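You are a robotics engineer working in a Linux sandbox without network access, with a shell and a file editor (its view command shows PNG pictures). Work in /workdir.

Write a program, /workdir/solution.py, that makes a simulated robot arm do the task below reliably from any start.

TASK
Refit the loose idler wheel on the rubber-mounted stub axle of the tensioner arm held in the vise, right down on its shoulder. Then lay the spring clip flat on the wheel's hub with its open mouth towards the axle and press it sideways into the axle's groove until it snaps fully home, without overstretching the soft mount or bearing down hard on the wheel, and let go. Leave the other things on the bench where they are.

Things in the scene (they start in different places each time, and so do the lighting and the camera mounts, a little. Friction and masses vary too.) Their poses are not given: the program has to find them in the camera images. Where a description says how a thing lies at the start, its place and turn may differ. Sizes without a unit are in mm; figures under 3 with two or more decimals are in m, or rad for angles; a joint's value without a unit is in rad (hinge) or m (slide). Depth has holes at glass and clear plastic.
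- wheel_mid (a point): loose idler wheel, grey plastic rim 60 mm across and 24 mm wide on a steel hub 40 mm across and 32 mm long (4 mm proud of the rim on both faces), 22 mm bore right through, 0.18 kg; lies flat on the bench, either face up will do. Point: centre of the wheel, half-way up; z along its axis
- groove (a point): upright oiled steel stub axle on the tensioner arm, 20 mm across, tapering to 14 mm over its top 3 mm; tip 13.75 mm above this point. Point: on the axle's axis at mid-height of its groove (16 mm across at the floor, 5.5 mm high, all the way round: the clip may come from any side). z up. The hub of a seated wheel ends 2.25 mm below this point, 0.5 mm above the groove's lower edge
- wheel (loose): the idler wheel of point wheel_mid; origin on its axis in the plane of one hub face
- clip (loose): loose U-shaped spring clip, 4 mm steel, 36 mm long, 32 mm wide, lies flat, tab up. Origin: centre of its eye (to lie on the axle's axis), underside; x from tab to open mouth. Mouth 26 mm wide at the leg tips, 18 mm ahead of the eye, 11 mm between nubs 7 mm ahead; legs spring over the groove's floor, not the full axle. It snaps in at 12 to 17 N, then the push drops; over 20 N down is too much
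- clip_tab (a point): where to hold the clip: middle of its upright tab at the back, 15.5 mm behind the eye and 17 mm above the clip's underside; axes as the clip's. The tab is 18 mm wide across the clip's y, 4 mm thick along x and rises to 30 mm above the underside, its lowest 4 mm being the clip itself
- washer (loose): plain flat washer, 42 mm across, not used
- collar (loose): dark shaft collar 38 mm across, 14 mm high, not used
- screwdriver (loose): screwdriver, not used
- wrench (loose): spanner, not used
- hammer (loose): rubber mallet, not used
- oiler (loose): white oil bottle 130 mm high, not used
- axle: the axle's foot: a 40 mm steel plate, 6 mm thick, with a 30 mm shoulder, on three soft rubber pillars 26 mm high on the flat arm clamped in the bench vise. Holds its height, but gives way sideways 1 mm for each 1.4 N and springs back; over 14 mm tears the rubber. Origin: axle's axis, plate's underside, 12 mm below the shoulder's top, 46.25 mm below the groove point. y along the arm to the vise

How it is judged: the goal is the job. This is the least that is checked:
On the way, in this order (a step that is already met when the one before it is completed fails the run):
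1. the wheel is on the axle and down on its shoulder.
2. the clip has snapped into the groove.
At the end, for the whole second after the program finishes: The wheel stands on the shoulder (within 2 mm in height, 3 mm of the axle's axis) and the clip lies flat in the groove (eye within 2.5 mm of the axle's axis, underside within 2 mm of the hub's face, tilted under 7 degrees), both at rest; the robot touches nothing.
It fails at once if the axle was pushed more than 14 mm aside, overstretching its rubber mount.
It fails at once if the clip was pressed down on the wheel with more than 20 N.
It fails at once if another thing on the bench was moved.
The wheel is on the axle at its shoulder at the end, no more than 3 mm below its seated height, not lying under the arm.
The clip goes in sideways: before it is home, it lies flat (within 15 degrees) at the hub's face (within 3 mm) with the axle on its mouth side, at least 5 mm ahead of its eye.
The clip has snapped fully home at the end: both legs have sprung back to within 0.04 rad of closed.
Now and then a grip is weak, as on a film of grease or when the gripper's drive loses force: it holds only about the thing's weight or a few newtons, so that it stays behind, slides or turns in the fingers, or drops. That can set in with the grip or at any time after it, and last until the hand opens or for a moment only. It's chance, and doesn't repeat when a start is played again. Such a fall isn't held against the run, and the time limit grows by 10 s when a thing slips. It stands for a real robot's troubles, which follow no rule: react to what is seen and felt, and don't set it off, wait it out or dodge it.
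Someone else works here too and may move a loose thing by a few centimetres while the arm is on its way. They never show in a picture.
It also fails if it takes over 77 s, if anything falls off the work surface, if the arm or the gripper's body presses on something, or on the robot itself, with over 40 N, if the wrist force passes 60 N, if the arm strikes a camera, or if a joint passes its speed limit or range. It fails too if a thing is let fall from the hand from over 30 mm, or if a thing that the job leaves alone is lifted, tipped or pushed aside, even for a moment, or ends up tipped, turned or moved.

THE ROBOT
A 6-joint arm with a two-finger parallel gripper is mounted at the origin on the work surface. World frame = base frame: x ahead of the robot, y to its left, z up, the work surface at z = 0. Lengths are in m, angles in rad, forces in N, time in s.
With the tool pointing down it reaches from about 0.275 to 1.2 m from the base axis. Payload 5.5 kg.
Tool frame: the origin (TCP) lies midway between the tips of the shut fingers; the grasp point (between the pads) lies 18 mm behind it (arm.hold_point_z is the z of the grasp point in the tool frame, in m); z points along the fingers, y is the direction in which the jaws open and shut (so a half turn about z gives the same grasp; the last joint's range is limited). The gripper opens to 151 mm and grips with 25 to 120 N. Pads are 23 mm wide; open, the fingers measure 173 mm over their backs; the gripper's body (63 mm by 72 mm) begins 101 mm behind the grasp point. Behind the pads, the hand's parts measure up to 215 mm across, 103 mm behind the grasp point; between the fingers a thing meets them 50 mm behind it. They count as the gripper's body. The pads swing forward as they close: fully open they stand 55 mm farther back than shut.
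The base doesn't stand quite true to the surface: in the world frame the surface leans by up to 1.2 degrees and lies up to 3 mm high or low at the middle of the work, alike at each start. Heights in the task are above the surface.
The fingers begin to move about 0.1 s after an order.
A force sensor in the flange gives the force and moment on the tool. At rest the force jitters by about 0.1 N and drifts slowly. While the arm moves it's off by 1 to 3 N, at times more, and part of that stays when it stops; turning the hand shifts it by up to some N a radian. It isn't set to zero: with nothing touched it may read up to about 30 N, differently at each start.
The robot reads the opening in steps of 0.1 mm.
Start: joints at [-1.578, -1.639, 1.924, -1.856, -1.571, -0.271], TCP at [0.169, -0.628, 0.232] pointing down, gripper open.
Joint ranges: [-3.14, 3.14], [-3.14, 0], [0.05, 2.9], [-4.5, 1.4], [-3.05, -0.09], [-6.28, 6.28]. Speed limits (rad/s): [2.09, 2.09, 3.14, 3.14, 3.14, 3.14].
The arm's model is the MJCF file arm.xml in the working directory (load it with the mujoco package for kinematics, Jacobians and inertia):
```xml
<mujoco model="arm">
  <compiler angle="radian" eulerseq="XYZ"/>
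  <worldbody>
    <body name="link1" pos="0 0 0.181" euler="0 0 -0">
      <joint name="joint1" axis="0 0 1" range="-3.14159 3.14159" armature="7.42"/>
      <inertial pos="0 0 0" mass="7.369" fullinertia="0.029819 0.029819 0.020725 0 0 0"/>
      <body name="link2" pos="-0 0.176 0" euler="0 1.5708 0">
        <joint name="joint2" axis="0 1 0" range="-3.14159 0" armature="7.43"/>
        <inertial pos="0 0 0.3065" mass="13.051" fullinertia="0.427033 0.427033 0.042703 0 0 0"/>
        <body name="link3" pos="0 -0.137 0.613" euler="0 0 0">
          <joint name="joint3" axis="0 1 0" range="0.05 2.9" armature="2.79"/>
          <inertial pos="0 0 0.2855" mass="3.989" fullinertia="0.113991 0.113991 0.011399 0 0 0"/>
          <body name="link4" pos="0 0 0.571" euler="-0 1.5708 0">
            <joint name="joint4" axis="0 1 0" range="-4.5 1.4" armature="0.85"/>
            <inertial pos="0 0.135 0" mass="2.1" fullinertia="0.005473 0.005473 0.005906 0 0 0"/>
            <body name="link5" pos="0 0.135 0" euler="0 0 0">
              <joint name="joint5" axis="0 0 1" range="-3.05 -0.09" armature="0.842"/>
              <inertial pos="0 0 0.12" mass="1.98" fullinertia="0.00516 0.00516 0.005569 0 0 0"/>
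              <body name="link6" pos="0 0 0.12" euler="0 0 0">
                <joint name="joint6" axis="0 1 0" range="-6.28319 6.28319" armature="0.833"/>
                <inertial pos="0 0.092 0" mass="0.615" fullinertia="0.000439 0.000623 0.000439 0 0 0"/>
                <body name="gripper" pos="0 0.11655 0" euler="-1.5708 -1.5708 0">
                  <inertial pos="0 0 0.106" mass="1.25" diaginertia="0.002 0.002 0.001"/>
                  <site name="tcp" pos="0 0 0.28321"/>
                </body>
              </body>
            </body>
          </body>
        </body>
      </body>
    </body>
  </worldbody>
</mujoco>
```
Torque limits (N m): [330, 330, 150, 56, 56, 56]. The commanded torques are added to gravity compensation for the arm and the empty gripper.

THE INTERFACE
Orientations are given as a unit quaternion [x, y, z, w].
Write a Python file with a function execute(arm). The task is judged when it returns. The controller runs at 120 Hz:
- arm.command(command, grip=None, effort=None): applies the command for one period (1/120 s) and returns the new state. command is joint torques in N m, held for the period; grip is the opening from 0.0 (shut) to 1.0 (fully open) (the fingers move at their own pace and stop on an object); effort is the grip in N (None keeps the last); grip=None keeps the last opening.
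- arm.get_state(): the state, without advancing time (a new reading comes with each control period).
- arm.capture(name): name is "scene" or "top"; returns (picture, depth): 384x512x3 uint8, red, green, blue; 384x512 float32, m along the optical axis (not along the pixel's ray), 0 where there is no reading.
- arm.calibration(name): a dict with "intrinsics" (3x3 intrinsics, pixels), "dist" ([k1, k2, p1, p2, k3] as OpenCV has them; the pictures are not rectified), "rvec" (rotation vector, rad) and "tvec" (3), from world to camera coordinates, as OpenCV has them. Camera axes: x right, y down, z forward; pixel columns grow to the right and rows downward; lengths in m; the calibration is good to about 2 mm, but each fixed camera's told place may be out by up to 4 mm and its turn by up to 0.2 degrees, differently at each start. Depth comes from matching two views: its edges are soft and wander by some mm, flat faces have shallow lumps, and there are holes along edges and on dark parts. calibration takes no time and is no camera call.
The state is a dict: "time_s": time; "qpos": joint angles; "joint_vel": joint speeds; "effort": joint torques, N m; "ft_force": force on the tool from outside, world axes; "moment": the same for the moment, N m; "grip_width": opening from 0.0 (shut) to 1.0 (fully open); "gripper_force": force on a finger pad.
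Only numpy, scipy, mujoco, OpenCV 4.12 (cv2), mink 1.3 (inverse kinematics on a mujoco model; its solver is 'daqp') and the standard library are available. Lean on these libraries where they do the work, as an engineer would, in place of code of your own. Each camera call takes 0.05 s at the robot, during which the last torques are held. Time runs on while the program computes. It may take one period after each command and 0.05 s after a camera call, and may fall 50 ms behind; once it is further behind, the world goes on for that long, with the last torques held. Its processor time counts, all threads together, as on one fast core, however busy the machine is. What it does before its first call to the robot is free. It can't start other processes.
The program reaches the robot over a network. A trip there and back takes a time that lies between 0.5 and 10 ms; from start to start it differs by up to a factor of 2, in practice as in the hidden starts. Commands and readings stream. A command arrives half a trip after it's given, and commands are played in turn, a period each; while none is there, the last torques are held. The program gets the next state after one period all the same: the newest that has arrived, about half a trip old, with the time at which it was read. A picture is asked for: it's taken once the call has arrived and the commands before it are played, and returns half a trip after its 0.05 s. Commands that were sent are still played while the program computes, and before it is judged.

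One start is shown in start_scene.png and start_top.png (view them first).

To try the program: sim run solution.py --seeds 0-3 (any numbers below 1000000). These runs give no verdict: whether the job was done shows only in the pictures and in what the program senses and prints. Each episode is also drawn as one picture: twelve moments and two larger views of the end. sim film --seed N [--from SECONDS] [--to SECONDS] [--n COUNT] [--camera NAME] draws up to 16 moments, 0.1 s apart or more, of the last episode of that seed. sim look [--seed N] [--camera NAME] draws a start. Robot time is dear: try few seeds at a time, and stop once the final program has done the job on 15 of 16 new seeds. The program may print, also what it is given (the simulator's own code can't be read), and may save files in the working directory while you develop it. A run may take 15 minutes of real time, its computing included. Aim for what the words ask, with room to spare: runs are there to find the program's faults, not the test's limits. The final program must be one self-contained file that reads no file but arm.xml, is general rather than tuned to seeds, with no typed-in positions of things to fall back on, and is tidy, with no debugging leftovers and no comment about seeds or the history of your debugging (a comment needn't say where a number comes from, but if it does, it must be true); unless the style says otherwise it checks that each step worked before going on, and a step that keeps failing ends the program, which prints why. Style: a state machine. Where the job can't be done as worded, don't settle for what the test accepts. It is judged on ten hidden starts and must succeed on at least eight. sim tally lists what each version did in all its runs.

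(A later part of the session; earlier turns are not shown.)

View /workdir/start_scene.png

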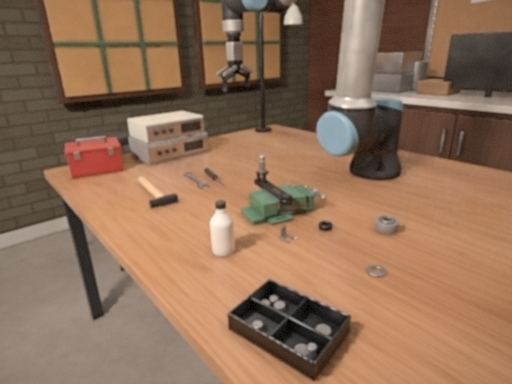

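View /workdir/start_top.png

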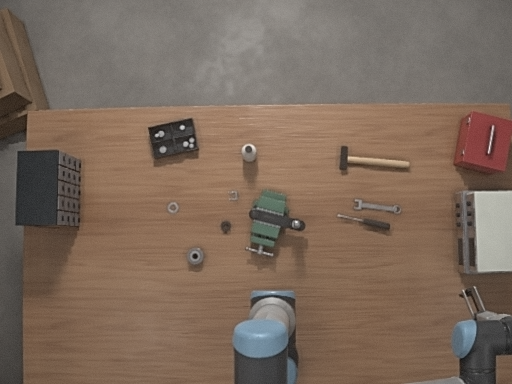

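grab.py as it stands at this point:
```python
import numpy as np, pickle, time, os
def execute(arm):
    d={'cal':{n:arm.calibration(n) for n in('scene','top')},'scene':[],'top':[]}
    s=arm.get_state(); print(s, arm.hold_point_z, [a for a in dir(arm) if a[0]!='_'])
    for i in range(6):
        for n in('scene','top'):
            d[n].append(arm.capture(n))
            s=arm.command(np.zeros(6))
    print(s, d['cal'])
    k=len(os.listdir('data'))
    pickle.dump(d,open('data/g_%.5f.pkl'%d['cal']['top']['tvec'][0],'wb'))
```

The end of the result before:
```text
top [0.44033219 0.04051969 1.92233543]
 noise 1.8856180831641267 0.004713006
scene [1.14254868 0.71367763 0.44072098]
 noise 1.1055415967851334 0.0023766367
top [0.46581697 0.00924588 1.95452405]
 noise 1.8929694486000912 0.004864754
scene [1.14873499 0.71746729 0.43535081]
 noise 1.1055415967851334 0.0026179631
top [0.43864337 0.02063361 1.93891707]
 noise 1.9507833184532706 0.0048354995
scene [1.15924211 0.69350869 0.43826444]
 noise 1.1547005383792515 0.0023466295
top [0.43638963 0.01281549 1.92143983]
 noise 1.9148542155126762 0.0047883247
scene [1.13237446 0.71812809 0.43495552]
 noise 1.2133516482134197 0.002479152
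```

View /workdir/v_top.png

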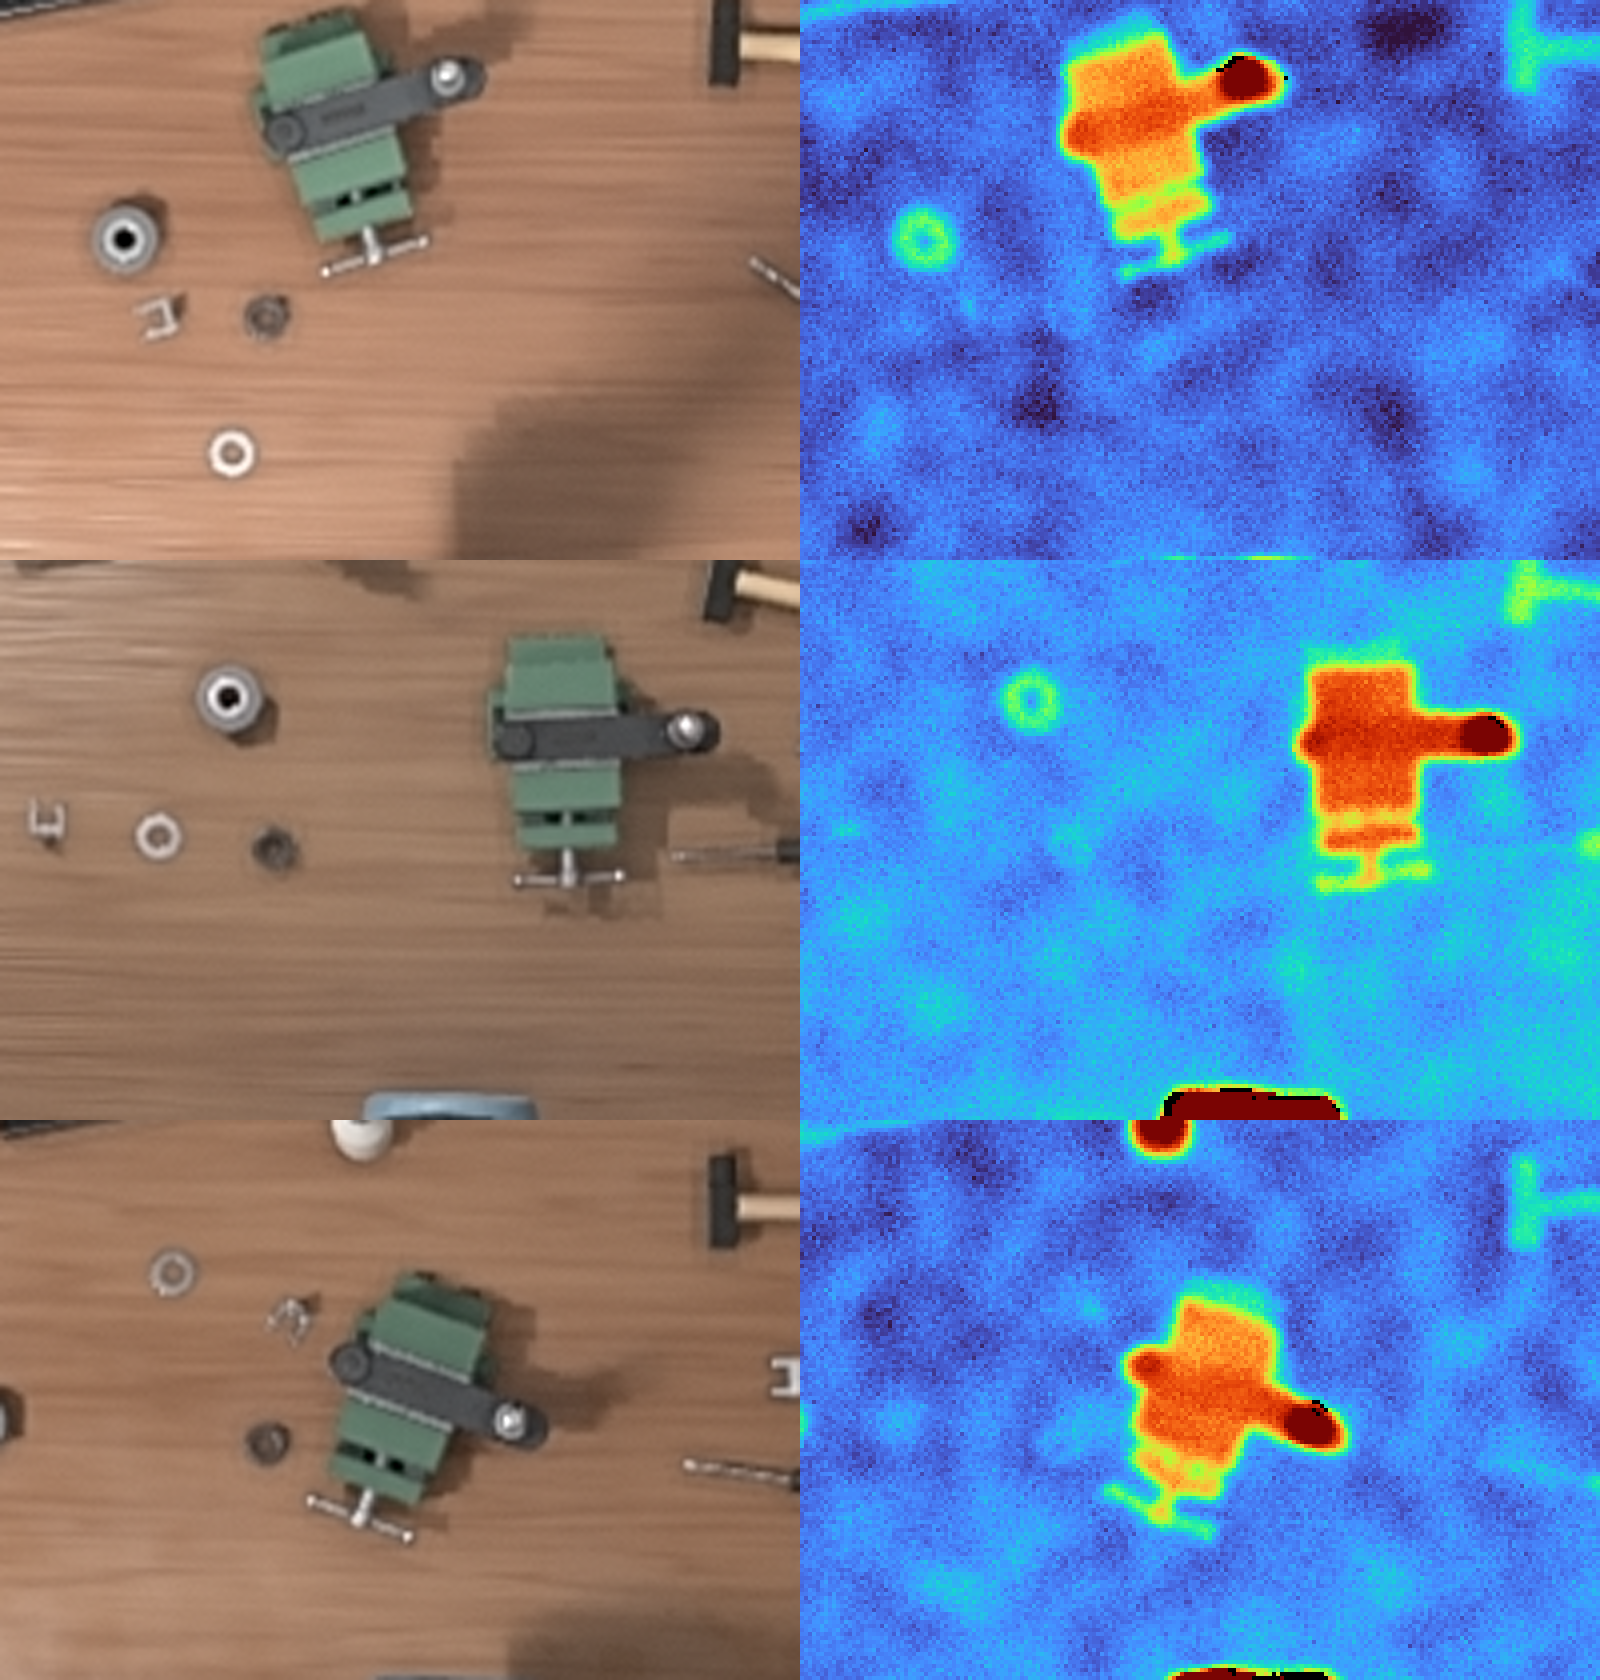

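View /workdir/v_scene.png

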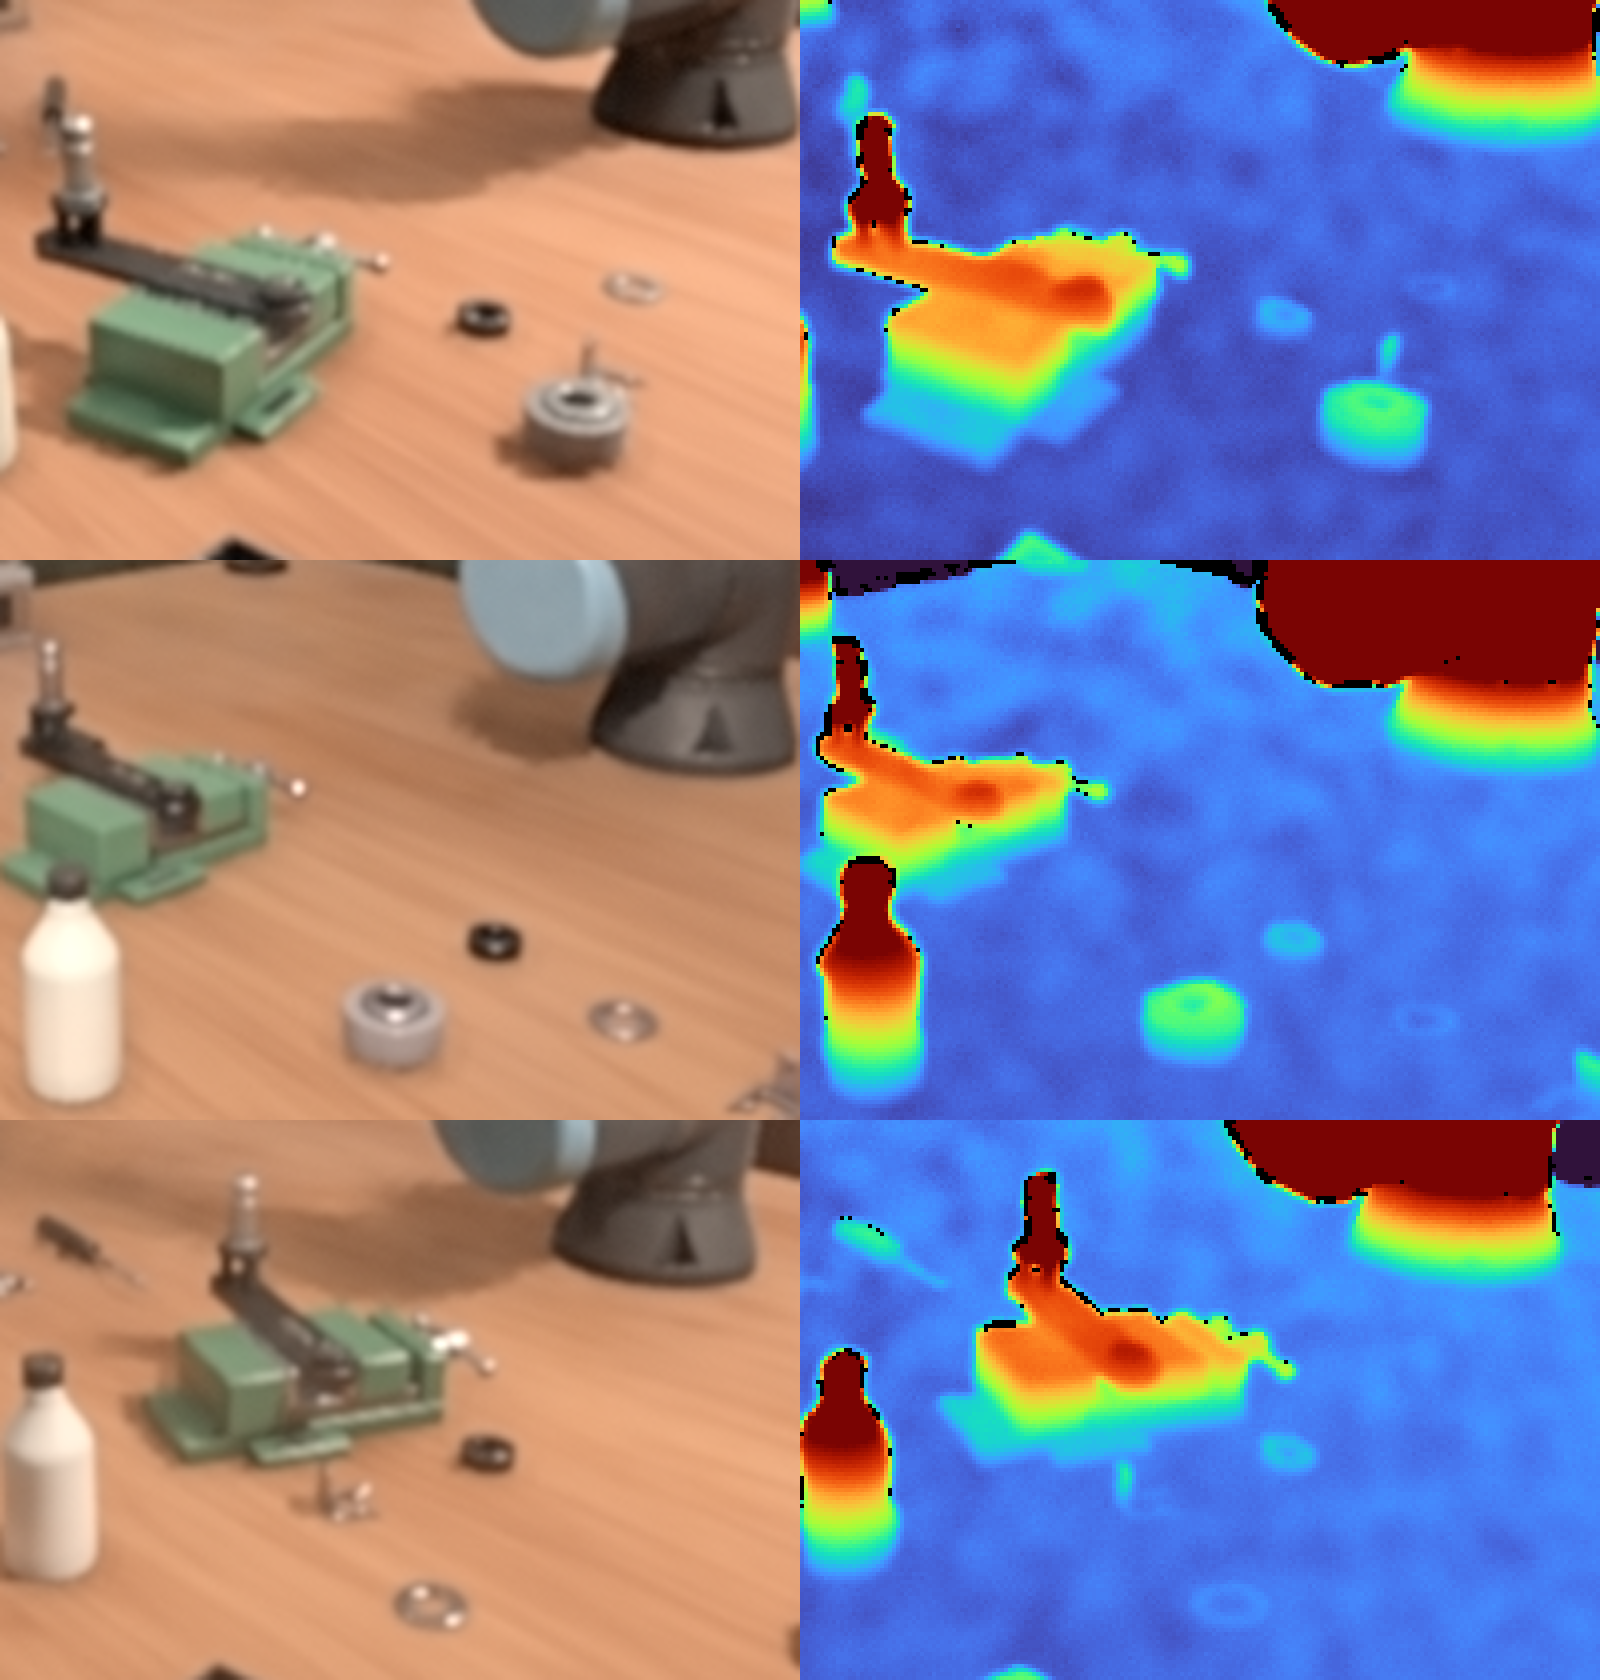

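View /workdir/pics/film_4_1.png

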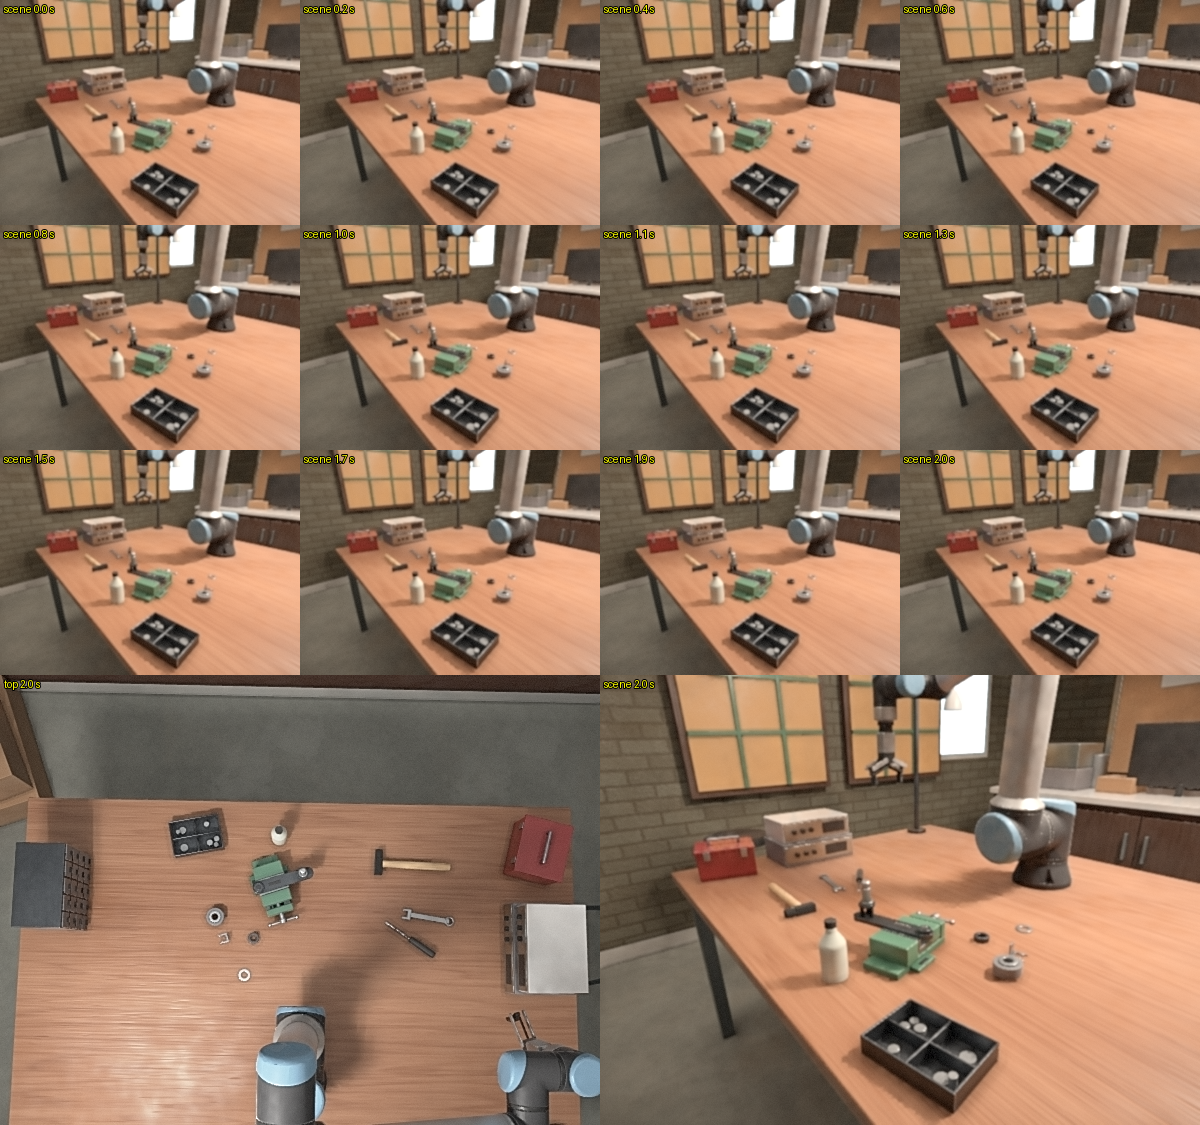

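```bash
cd /workdir; cat > view2.py <<'E'
import pickle,glob,numpy as np,cv2
rows=[]
px=[((189,229),(262,169)),((162,215),(321,192)),((222,200),(278,225)),None]
for f,pp in zip(sorted(glob.glob('data/g_*.pkl')),px):
    d=pickle.load(open(f,'rb'));V={}
    for n in('top','scene'):
        c=d['cal'][n];R=cv2.Rodrigues(c['rvec'])[0]
        im=np.mean([a for a,b in d[n]],0); D=np.array([b for a,b in d[n]])
        dep=D.sum(0)/np.maximum((D>0).sum(0),1)
        u,v=np.meshgrid(np.arange(512.),np.arange(384.))
        r=cv2.undistortPoints(np.stack([u,v],-1).reshape(-1,1,2),c['intrinsics'],c['dist']).reshape(384,512,2)
        P=(np.dstack([r,np.ones((384,512))])*dep[...,None]-c['tvec'])@R
        V[n]=im,P,c
        Q=P[(abs(P[...,2])<.04)&(P[...,0]>0.1)&(P[...,0]<.9)&(abs(P[...,1])<.6)]
        A=np.c_[Q[:,0]-.5,Q[:,1],np.ones(len(Q))];k=np.ones(len(Q),bool)
        for t in(.015,.008,.006,.005): p=np.linalg.lstsq(A[k],Q[k,2],rcond=None)[0];k=abs(A@p-Q[:,2])<t
        print(n,np.degrees(p[:2]).round(2),round(p[2]*1e3,1),np.std((A@p-Q[:,2])[k]))
    if pp is None: continue
    row=[]
    for j,(u,v) in enumerate(pp):
        X=V['top'][1][v,u].copy();print(X)
        if j==0:X[2]=.01
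        for n in V:
            im,P,c=V[n];uv=cv2.projectPoints(X[None],c['rvec'],c['tvec'],c['intrinsics'],c['dist'])[0].ravel().round().astype(int)
            h=14 if n=='top' else 20
            cr=im[uv[1]-h:uv[1]+h,uv[0]-h:uv[0]+h]
            row.append(cv2.resize(np.uint8(cr[...,::-1]),(280,280),interpolation=0))
            if j==0:
                w=np.median(cr.reshape(-1,3),0);g=(cr[...,2]-cr[...,0]*w[2]/w[0])/(1-w[2]/w[0])/cr[...,0]
                row.append(cv2.resize(np.uint8(np.clip(np.dstack([g]*3)*220+30,0,255)),(280,280),interpolation=0))
    rows.append(np.hstack(row))
cv2.imwrite('v.png',np.vstack(rows))
E
python view2.py; sim look --seed 5 --camera top;  sim look --seed 5 --camera foo
```

View /workdir/v.png

```text
top [-0.46  0.04] -2.8 0.002528436743507574
scene [-0.34  0.02] -4.6 0.0013262055061504777
[ 0.4701972   0.2653727  -0.00308229]
[6.80905997e-01 2.62249370e-04 1.32837590e-01]
top [-0.53 -0.32] 6.1 0.0025357877921029664
scene [-0.37 -0.07] -1.3 0.0013650352648991386
[0.49201959 0.37478479 0.01269794]
[ 0.57905973 -0.20649065  0.15024681]
top [-0.52 -0.17] 0.7 0.002548849571925474
scene [-0.46  0.12] -0.5 0.0013760071669641086
[0.57432669 0.15524958 0.00316314]
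[ 0.48001954 -0.05018003  0.14537349]
top [-0.45 -0.04] -5.9 0.0025628472535691995
scene [-0.52  0.13] 0.0 0.0013388206413820797
picture: /workdir/pics/look_1.png
refused: cameras: scene, top
```

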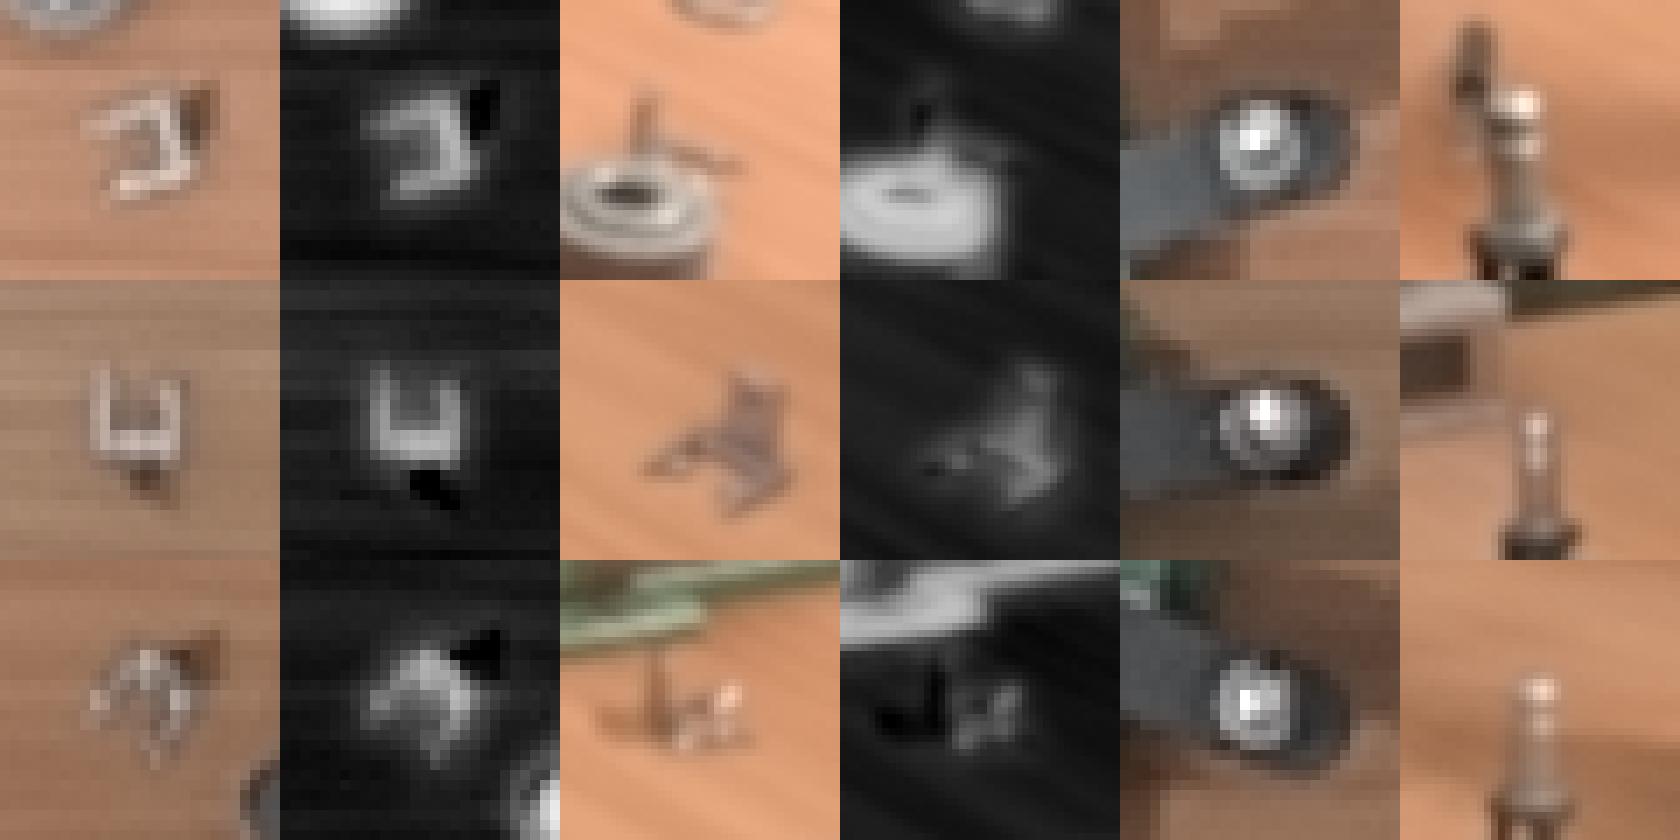

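```bash
cd /workdir; for s in 6 7 8 9 10 11 12 13 14 15 16; do sim look --seed $s --camera top; done >/dev/null; python - <<'E'
import cv2,numpy as np
I=[cv2.imread(f'pics/look_{i}.png') for i in range(1,13)];print(I[0].shape)
I=[cv2.resize(cv2.resize(i,(512,384))[90:310,110:410],None,fx=1.7,fy=1.7,interpolation=cv2.INTER_CUBIC) for i in I]
cv2.imwrite('v.png',np.vstack([np.hstack(I[k:k+3]) for k in range(0,12,3)]))
E
```

View /workdir/v.png

```text
(384, 512, 3)
[ WARN:0@0.041] global loadsave.cpp:275 findDecoder imread_('pics/look_2.png'): can't open/read file: check file path/integrity
Traceback (most recent call last):
  File "<stdin>", line 3, in <module>
cv2.error: OpenCV(4.12.0) /io/opencv/modules/imgproc/src/resize.cpp:4208: error: (-215:Assertion failed) !ssize.empty() in function 'resize'
```

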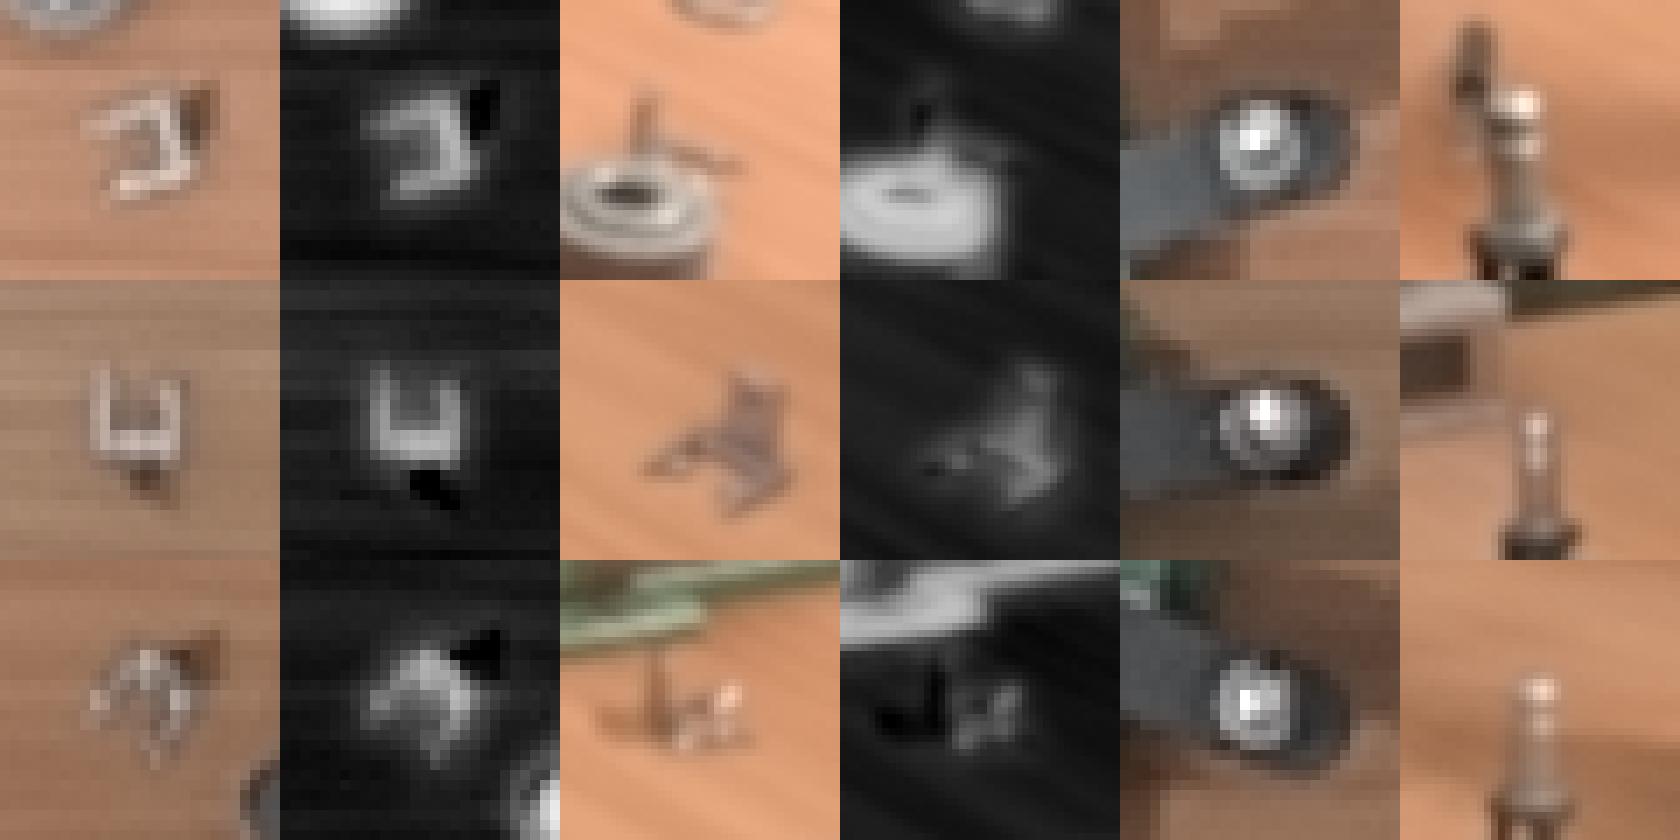

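```bash
cd /workdir; ls pics; python - <<'E'
import cv2,numpy as np,glob
I=[cv2.imread(f) for f in sorted(glob.glob('pics/look_*'))];print(len(I))
I=[cv2.resize(i[90:310,110:410],None,fx=1.7,fy=1.7,interpolation=cv2.INTER_CUBIC) for i in I]
while len(I)%3:I.append(I[0]*0)
cv2.imwrite('v.png',np.vstack([np.hstack(I[k:k+3]) for k in range(0,len(I),3)]))
E
```

View /workdir/v.png

```text
film_4_0.png
film_4_1.png
film_4_2.png
film_4_3.png
look_1.png
look_10.png
look_11.png
look_12.png
look_13.png
look_3.png
look_4.png
look_5.png
look_6.png
look_7.png
look_8.png
look_9.png
12
```

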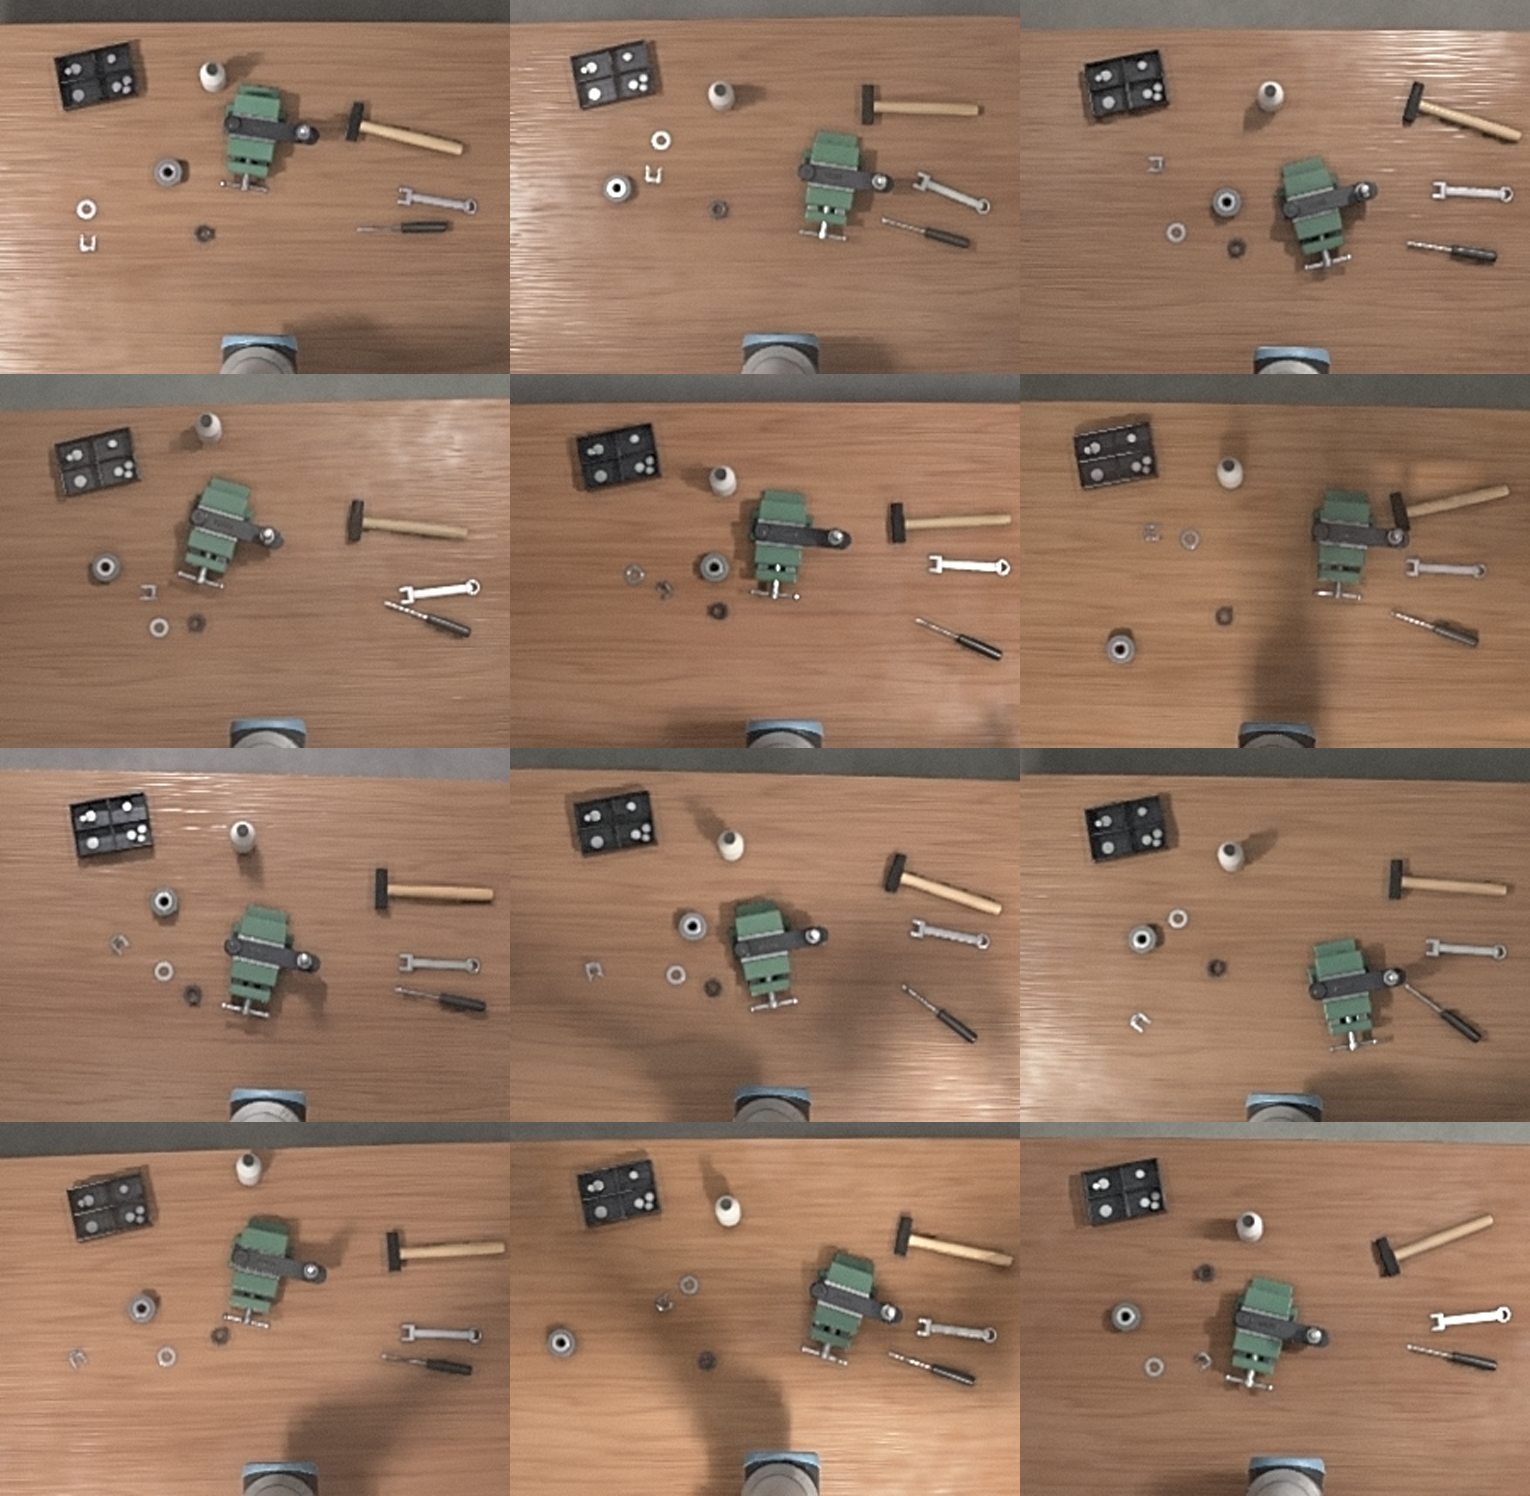

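```bash
cd /workdir; sed -i '/print(s, d/d; s/; print(s, arm.*//' grab.py; sim run grab.py --seeds 5-16 | tail -1
cat > ctl.py <<'E'
import numpy as np, mujoco, pickle
def execute(arm):
    m=mujoco.MjModel.from_xml_path('arm.xml');d=mujoco.MjData(m);M=np.zeros((6,6))
    s=arm.get_state();q0=s['qpos'].copy();I=np.zeros(6);L=[]
    def seg(dq,T,grip=None,eff=None):
        nonlocal s,q0,I
        n=int(T*120)
        for i in range(n):
            u=(i+1)/n;p=u**3*(10-15*u+6*u*u);v=30*u*u*(1-u)**2/T;a=60*u*(1-u)*(1-2*u)/T**2
            d.qpos[:]=s['qpos'];mujoco.mj_forward(m,d);mujoco.mj_fullM(m,M,d.qM) if hasattr(d,'qM') and mujoco.__version__<'3.1' else [mujoco.mj_mulM(m,d,M[k],np.eye(6)[k]) for k in range(6)]
            e=q0+dq*p-s['qpos'];I+=e/120
            fb=M@(500*e+36*(dq*v-s['joint_vel'])+2500*I)
            s=arm.command(M@(dq*a)+fb,grip,eff)
            L.append(dict(s,e=e,fb=fb,v=dq*v))
        q0=q0+dq
    z=np.zeros(6);seg(z,.3)
    a=np.array([.5,-.1,-.2,.3,.2,.8]);seg(a,1.5);seg(z,2,0,60)
    a=np.array([1,1,1,1,1,1])*.02;seg(a,1.5);seg(z,.5);seg(-a,1.5);seg(z,1,.4);seg(z,1,.2)
    pickle.dump(L,open('ctl.pkl','wb'))
E
sim run ctl.py --seeds 0; python - <<'E'
import pickle,numpy as np
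np.set_printoptions(precision=2,suppress=True,linewidth=200)
L=pickle.load(open('ctl.pkl','rb'))
for s in L[::15]:print('%.2f'%s['time_s'],s['e']*1e3,s['fb'],s['ft_force']-L[0]['ft_force'],'%.1f %.1f'%(s['grip_width']*150.8,s['gripper_force']))
print(np.unique(np.diff([s['time_s'] for s in L]).round(3),return_counts=True))
E
```

```text
12 run
seed 0: ran (10.6 s)
  peaks (forces smoothed over 0.04 s; joint_speed as a share of its limit): {'wrist_N': 1.93, 'joint_speed': 0.32}
seed 0 drawn, picture: /workdir/pics/film_17_0.png
1 run
0.01 [0. 0. 0. 0. 0. 0.] [-0.63  0.8   0.81  0.11  0.08  0.  ] [0. 0. 0.] 150.7 0.0
0.13 [-0.03 -0.01  0.01  0.06  0.04  0.  ] [-0.87 -0.48 -0.15  0.13  0.08 -0.01] [-0.02 -0.41 -0.12] 150.7 0.0
0.26 [-0.01 -0.03  0.05 -0.05 -0.09 -0.03] [ 0.23 -0.69  1.17  0.04 -0.09 -0.02] [ 0.24  0.16 -0.32] 150.7 0.0
0.38 [ 0.09  0.   -0.06  0.05  0.07  0.06] [ 0.6  -0.2  -0.79  0.06  0.07 -0.02] [-1.03 -0.32 -0.45] 150.7 0.0
0.51 [ 0.09  0.04 -0.05  0.01  0.01  0.12] [ 0.5   0.09 -0.22 -0.01 -0.01  0.07] [-1.97 -0.13 -1.01] 150.7 0.0
0.63 [ 0.01 -0.05  0.03  0.05 -0.02  0.2 ] [ 1.83 -1.87  0.16  0.11  0.11  0.26] [-2.02 -0.01 -1.75] 150.7 0.0
0.76 [0.08 0.02 0.04 0.19 0.02 0.22] [ 2.43 -1.22 -0.07  0.16  0.21  0.33] [-2.91 -2.02 -0.25] 150.7 0.0
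0.88 [ 0.08 -0.06  0.02  0.17 -0.04  0.31] [ 2.05 -2.5  -0.76  0.33  0.03  0.48] [-0.65 -1.82 -1.16] 150.7 0.0
1.01 [ 0.15 -0.07 -0.02  0.19  0.08  0.25] [ 2.87 -2.61  0.12  0.32  0.07  0.61] [ 1.76 -0.62 -0.72] 150.7 0.0
1.13 [ 0.13  0.02 -0.02  0.12 -0.02  0.22] [ 3.5  -0.51  0.22  0.38  0.09  0.51] [ 2.42  0.25 -0.08] 150.7 0.0
1.26 [-0.02 -0.04 -0.02 -0.01  0.03  0.04] [ 2.23  0.06 -0.27  0.18  0.08  0.5 ] [2.2  0.38 0.94] 150.7 0.0
1.38 [-0.05  0.05 -0.01 -0.06  0.03 -0.18] [ 2.15 -0.16  0.77  0.34  0.05  0.33] [3.61 1.71 1.18] 150.7 0.0
1.51 [-0.1   0.04 -0.03 -0.13  0.07 -0.25] [ 1.18 -0.78  0.06  0.22  0.19  0.23] [3.77 0.78 1.07] 150.7 0.0
1.63 [-0.06  0.08 -0.02 -0.25 -0.02 -0.26] [ 1.9   0.67 -0.05  0.11  0.22  0.15] [2.85 0.19 2.05] 150.7 0.0
1.76 [-0.11  0.06  0.05 -0.19 -0.04 -0.25] [0.27 1.07 0.81 0.16 0.02 0.14] [ 2.43 -0.61  0.66] 150.7 0.0
1.88 [-0.12 -0.03  0.04 -0.1  -0.04 -0.27] [0.09 1.99 0.66 0.05 0.02 0.01] [ 2.48 -0.99  0.58] 150.7 0.0
2.01 [-0.13  0.01 -0.06 -0.01 -0.02 -0.12] [-0.64  2.22  0.5   0.16 -0.03  0.01] [ 2.38 -0.34  0.61] 139.8 0.0
2.13 [-0.01 -0.03  0.12  0.01  0.01 -0.06] [-0.64 -1.62  0.72  0.1   0.02  0.12] [ 2.48 -0.68  0.39] 121.5 0.0
2.26 [ 0.03  0.02 -0.06 -0.03 -0.02  0.01] [ 1.41 -1.16 -0.45  0.08  0.    0.04] [ 2.17 -0.67  0.39] 98.3 0.0
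2.38 [-0.   -0.01 -0.07 -0.03 -0.   -0.06] [ 0.14 -0.13  0.64  0.08 -0.01 -0.06] [ 2.   -0.52  0.15] 75.2 0.0
2.51 [0.04 0.02 0.03 0.04 0.07 0.07] [ 0.62 -0.05 -0.51 -0.01  0.13  0.01] [ 1.89 -0.4   0.17] 55.1 0.0
2.63 [-0.08  0.01 -0.   -0.04 -0.03  0.  ] [-0.69  0.09 -0.27 -0.02 -0.   -0.01] [ 2.03 -0.37  0.33] 35.2 0.0
2.76 [ 0.02  0.01  0.01 -0.04  0.03  0.02] [ 0.89  0.58  0.14 -0.03  0.06  0.09] [ 1.95 -0.7   0.48] 15.1 0.0
2.88 [ 0.    0.01  0.02 -0.02  0.02  0.03] [-0.59  0.72  0.54  0.11  0.06  0.09] [ 2.26 -0.66  0.49] 0.1 0.0
3.01 [-0.01 -0.07 -0.01 -0.03 -0.04 -0.02] [-0.51  0.04  0.83  0.04 -0.08  0.1 ] [ 2.35 -0.6   0.87] 0.0 0.0
3.13 [ 0.02 -0.02 -0.03  0.08 -0.03 -0.01] [ 1.21 -1.08 -0.26  0.02  0.06  0.05] [ 2.21 -0.64  0.59] 0.0 0.0
3.26 [-0.03  0.04  0.05  0.04 -0.05 -0.01] [-1.    1.42  0.26  0.01 -0.09 -0.01] [ 2.38 -0.42  0.84] 0.0 0.0
3.38 [ 0.07  0.03 -0.01  0.01  0.04  0.12] [ 0.57 -1.16 -0.54 -0.08  0.12 -0.05] [ 2.23 -0.73  0.62] 0.0 0.0
3.51 [-0.02  0.01 -0.06  0.01  0.02 -0.05] [-0.78  0.53 -0.05 -0.03 -0.02  0.06] [ 2.25 -0.36  0.56] 0.0 0.0
3.63 [-0.04 -0.08  0.01 -0.04 -0.   -0.03] [ 0.37 -2.41 -0.12  0.05 -0.04  0.03] [ 1.92 -0.81  0.23] 0.0 0.0
3.76 [ 0.04  0.03  0.02 -0.03  0.02  0.  ] [ 0.91  0.02  0.25 -0.07  0.1   0.06] [ 1.93 -0.72  0.67] 0.0 0.0
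3.88 [ 0.03  0.01  0.07  0.04 -0.01  0.02] [-0.82 -0.02 -0.66 -0.12 -0.02 -0.03] [ 2.1  -0.62  0.66] 0.0 0.0
4.01 [ 0.06  0.03 -0.01  0.06  0.02 -0.02] [-0.24 -0.26  0.01 -0.13  0.05  0.  ] [ 2.13 -0.18  1.13] 0.0 0.0
4.13 [-0.03 -0.03 -0.06  0.   -0.02 -0.02] [ 0.69  0.11 -0.13 -0.14 -0.2   0.01] [ 2.39 -1.56  1.27] 0.0 0.0
4.26 [-0.03 -0.04  0.03 -0.06 -0.02  0.06] [-1.17  2.09  0.09 -0.01 -0.07  0.05] [ 2.71 -1.25  1.5 ] 0.0 0.0
4.38 [ 0.04  0.01 -0.01 -0.06  0.06 -0.01] [-1.58  0.26 -0.5   0.   -0.03  0.11] [ 1.71 -0.82  1.22] 0.0 0.0
4.51 [ 0.01  0.04  0.01  0.05 -0.03 -0.  ] [-0.29 -1.37 -1.31 -0.06 -0.15  0.02] [ 2.4  -0.61  1.06] 0.0 0.0
4.63 [-0.01  0.05  0.01 -0.03 -0.05 -0.01] [ 0.03  1.04  0.7  -0.01  0.07 -0.02] [ 2.06 -0.26  1.38] 0.0 0.0
4.76 [-0.08 -0.01 -0.02  0.05 -0.07 -0.04] [-0.09  0.66 -0.26 -0.05  0.07  0.02] [ 2.18 -0.97  1.03] 0.0 0.0
4.88 [-0.03  0.01  0.02 -0.03  0.   -0.03] [ 0.37  0.08 -0.43 -0.09 -0.01 -0.01] [ 2.15 -0.67  1.57] 0.0 0.0
5.01 [ 0.    0.01 -0.06  0.01  0.05  0.  ] [-0.17 -0.51  0.42  0.08 -0.07 -0.01] [ 2.4  -0.82  1.33] 0.0 0.0
5.13 [ 0.03  0.   -0.02  0.    0.06  0.05] [-0.19  0.17  1.02  0.01 -0.03  0.03] [ 1.96 -0.66  1.26] 0.0 0.0
5.26 [-0.03 -0.03  0.06 -0.02 -0.02 -0.03] [ 0.02 -0.25 -0.32 -0.02 -0.02 -0.03] [ 2.07 -1.32  1.79] 0.0 0.0
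5.38 [-0.02  0.    0.04  0.01 -0.01  0.01] [-0.08  1.4   0.07 -0.03 -0.02  0.02] [ 2.11 -0.78  1.96] 0.0 0.0
5.51 [ 0.02 -0.04 -0.08 -0.07 -0.02  0.05] [-0.71  1.82 -0.18 -0.05 -0.04  0.01] [ 2.06 -0.98  1.89] 0.0 0.0
5.63 [0.01 0.   0.02 0.02 0.03 0.03] [-1.5  -1.5  -0.98 -0.03 -0.02  0.09] [ 2.07 -0.81  1.36] 0.0 0.0
5.76 [-0.02  0.03  0.08  0.    0.04  0.02] [-0.49  1.08  0.57 -0.02 -0.03 -0.  ] [ 2.16 -0.91  1.42] 0.0 0.0
5.88 [-0.   -0.   -0.02  0.03 -0.03 -0.01] [ 0.34 -0.49 -0.19  0.19  0.08 -0.01] [ 2.28 -0.96  1.7 ] 0.0 0.0
6.01 [-0.02 -0.01 -0.04 -0.02 -0.07  0.01] [-0.3   0.08 -0.43 -0.05 -0.09 -0.02] [ 2.21 -0.32  1.43] 0.0 0.0
6.13 [-0.02 -0.02 -0.07  0.03 -0.01 -0.02] [-1.59  0.3   0.12  0.12  0.03  0.04] [ 2.17 -0.44  1.12] 0.0 0.0
6.26 [ 0.03 -0.02  0.03 -0.01  0.   -0.05] [ 0.69 -1.38 -0.65  0.03  0.01  0.11] [ 2.03 -0.46  0.99] 0.0 0.0
6.38 [ 0.02  0.02 -0.   -0.03  0.01 -0.01] [ 0.87 -2.63 -0.89 -0.05  0.03  0.02] [ 2.33 -0.41  1.  ] 0.0 0.0
6.51 [-0.06  0.01  0.05  0.04  0.03  0.02] [-0.62 -1.35 -0.09  0.08  0.02 -0.1 ] [ 1.53 -0.5   0.68] 0.0 0.0
6.63 [ 0.02  0.   -0.03  0.02 -0.04 -0.01] [ 1.31 -1.09 -0.05 -0.06 -0.02 -0.08] [ 2.03 -0.03  0.9 ] 0.0 0.0
6.76 [-0.01  0.01  0.05 -0.02  0.   -0.04] [-1.43  0.88  0.17 -0.01 -0.1   0.03] [ 1.99 -0.53  1.12] 0.0 0.0
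6.88 [-0.01  0.03 -0.01 -0.05  0.01 -0.03] [-0.    0.27  0.36  0.02  0.06 -0.04] [ 2.43 -0.04  1.22] 0.0 0.0
7.01 [ 0.06  0.01 -0.05  0.05 -0.04  0.02] [-0.89  2.19  0.93  0.14 -0.1  -0.05] [ 2.3  -0.57  1.  ] 0.0 0.0
7.13 [ 0.   -0.05  0.06  0.01  0.02 -0.02] [ 1.44 -0.6  -0.63  0.02  0.03  0.08] [ 1.91 -0.26  1.12] 0.0 0.0
7.26 [-0.02  0.05 -0.04 -0.06  0.   -0.01] [ 0.62 -0.88 -0.41  0.02  0.03  0.  ] [2.24 0.08 0.65] 0.0 0.0
7.38 [-0.01  0.   -0.02  0.01  0.01  0.02] [ 0.76 -1.18 -0.32 -0.06  0.08 -0.06] [ 2.39 -0.4   0.46] 0.0 0.0
7.51 [-0.02  0.   -0.01  0.04  0.04  0.03] [ 0.11 -1.55 -0.62 -0.17 -0.12 -0.01] [2.41 0.11 0.45] 15.6 0.0
7.63 [-0.01 -0.    0.01  0.02 -0.03 -0.01] [-0.57 -1.34 -0.3   0.02  0.09 -0.01] [ 2.49 -0.18  0.8 ] 35.7 0.0
7.76 [ 0.03 -0.03 -0.   -0.02 -0.03  0.03] [-0.63 -0.57  0.09  0.14 -0.12  0.04] [2.65 0.03 0.66] 55.6 0.0
7.88 [ 0.03 -0.04  0.03 -0.02  0.03  0.02] [ 0.86 -2.41 -0.16  0.05 -0.01  0.04] [ 2.56 -0.64  0.87] 60.3 0.0
8.01 [ 0.02 -0.    0.    0.03 -0.06 -0.03] [-0.17  0.58  0.87 -0.01 -0.07 -0.01] [ 2.48 -0.25  0.88] 60.3 0.0
8.13 [-0.08 -0.03 -0.05 -0.04 -0.02 -0.04] [-0.84  0.88 -0.28 -0.09  0.04 -0.01] [ 2.83 -0.27  0.56] 60.3 0.0
8.26 [-0.02 -0.02 -0.01  0.01  0.03 -0.03] [ 0.55 -0.89 -0.31 -0.04  0.14 -0.1 ] [ 2.88 -0.19  0.82] 60.3 0.0
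8.38 [0.03 0.03 0.04 0.01 0.01 0.  ] [ 0.29  0.75 -0.68 -0.09  0.06  0.08] [ 2.31 -0.04  0.94] 60.3 0.0
8.51 [ 0.02  0.04  0.07 -0.05 -0.02 -0.04] [-0.22 -0.32 -0.04 -0.03 -0.08  0.01] [ 2.49 -0.11  0.74] 44.7 0.0
8.63 [ 0.04  0.02 -0.06  0.02 -0.02  0.01] [ 0.1  -1.13 -0.33 -0.09  0.05 -0.  ] [ 2.52 -0.4   0.47] 30.2 0.0
8.76 [-0.02 -0.02 -0.04  0.02 -0.    0.01] [ 1.32  0.42 -0.47  0.03  0.08  0.05] [ 2.39 -0.07  0.87] 30.1 0.0
8.88 [ 0.01  0.02 -0.06 -0.01  0.04 -0.  ] [ 0.85 -0.2  -0.22 -0.05  0.09 -0.06] [ 2.26 -0.49  0.71] 30.1 0.0
9.01 [ 0.02  0.02 -0.02  0.06  0.02  0.02] [ 0.62  0.78  0.37  0.11  0.08 -0.11] [ 2.33 -0.36  0.94] 30.1 0.0
9.13 [-0.    0.    0.05 -0.02  0.02  0.07] [ 0.61 -1.14 -0.62 -0.15  0.04  0.04] [ 2.15 -0.37  0.92] 30.1 0.0
9.26 [-0.05 -0.02 -0.    0.01  0.02 -0.  ] [-0.42 -1.46 -0.56  0.    0.05 -0.13] [ 2.11 -0.59  0.97] 30.1 0.0
(array([0.01]), array([1115]))
```

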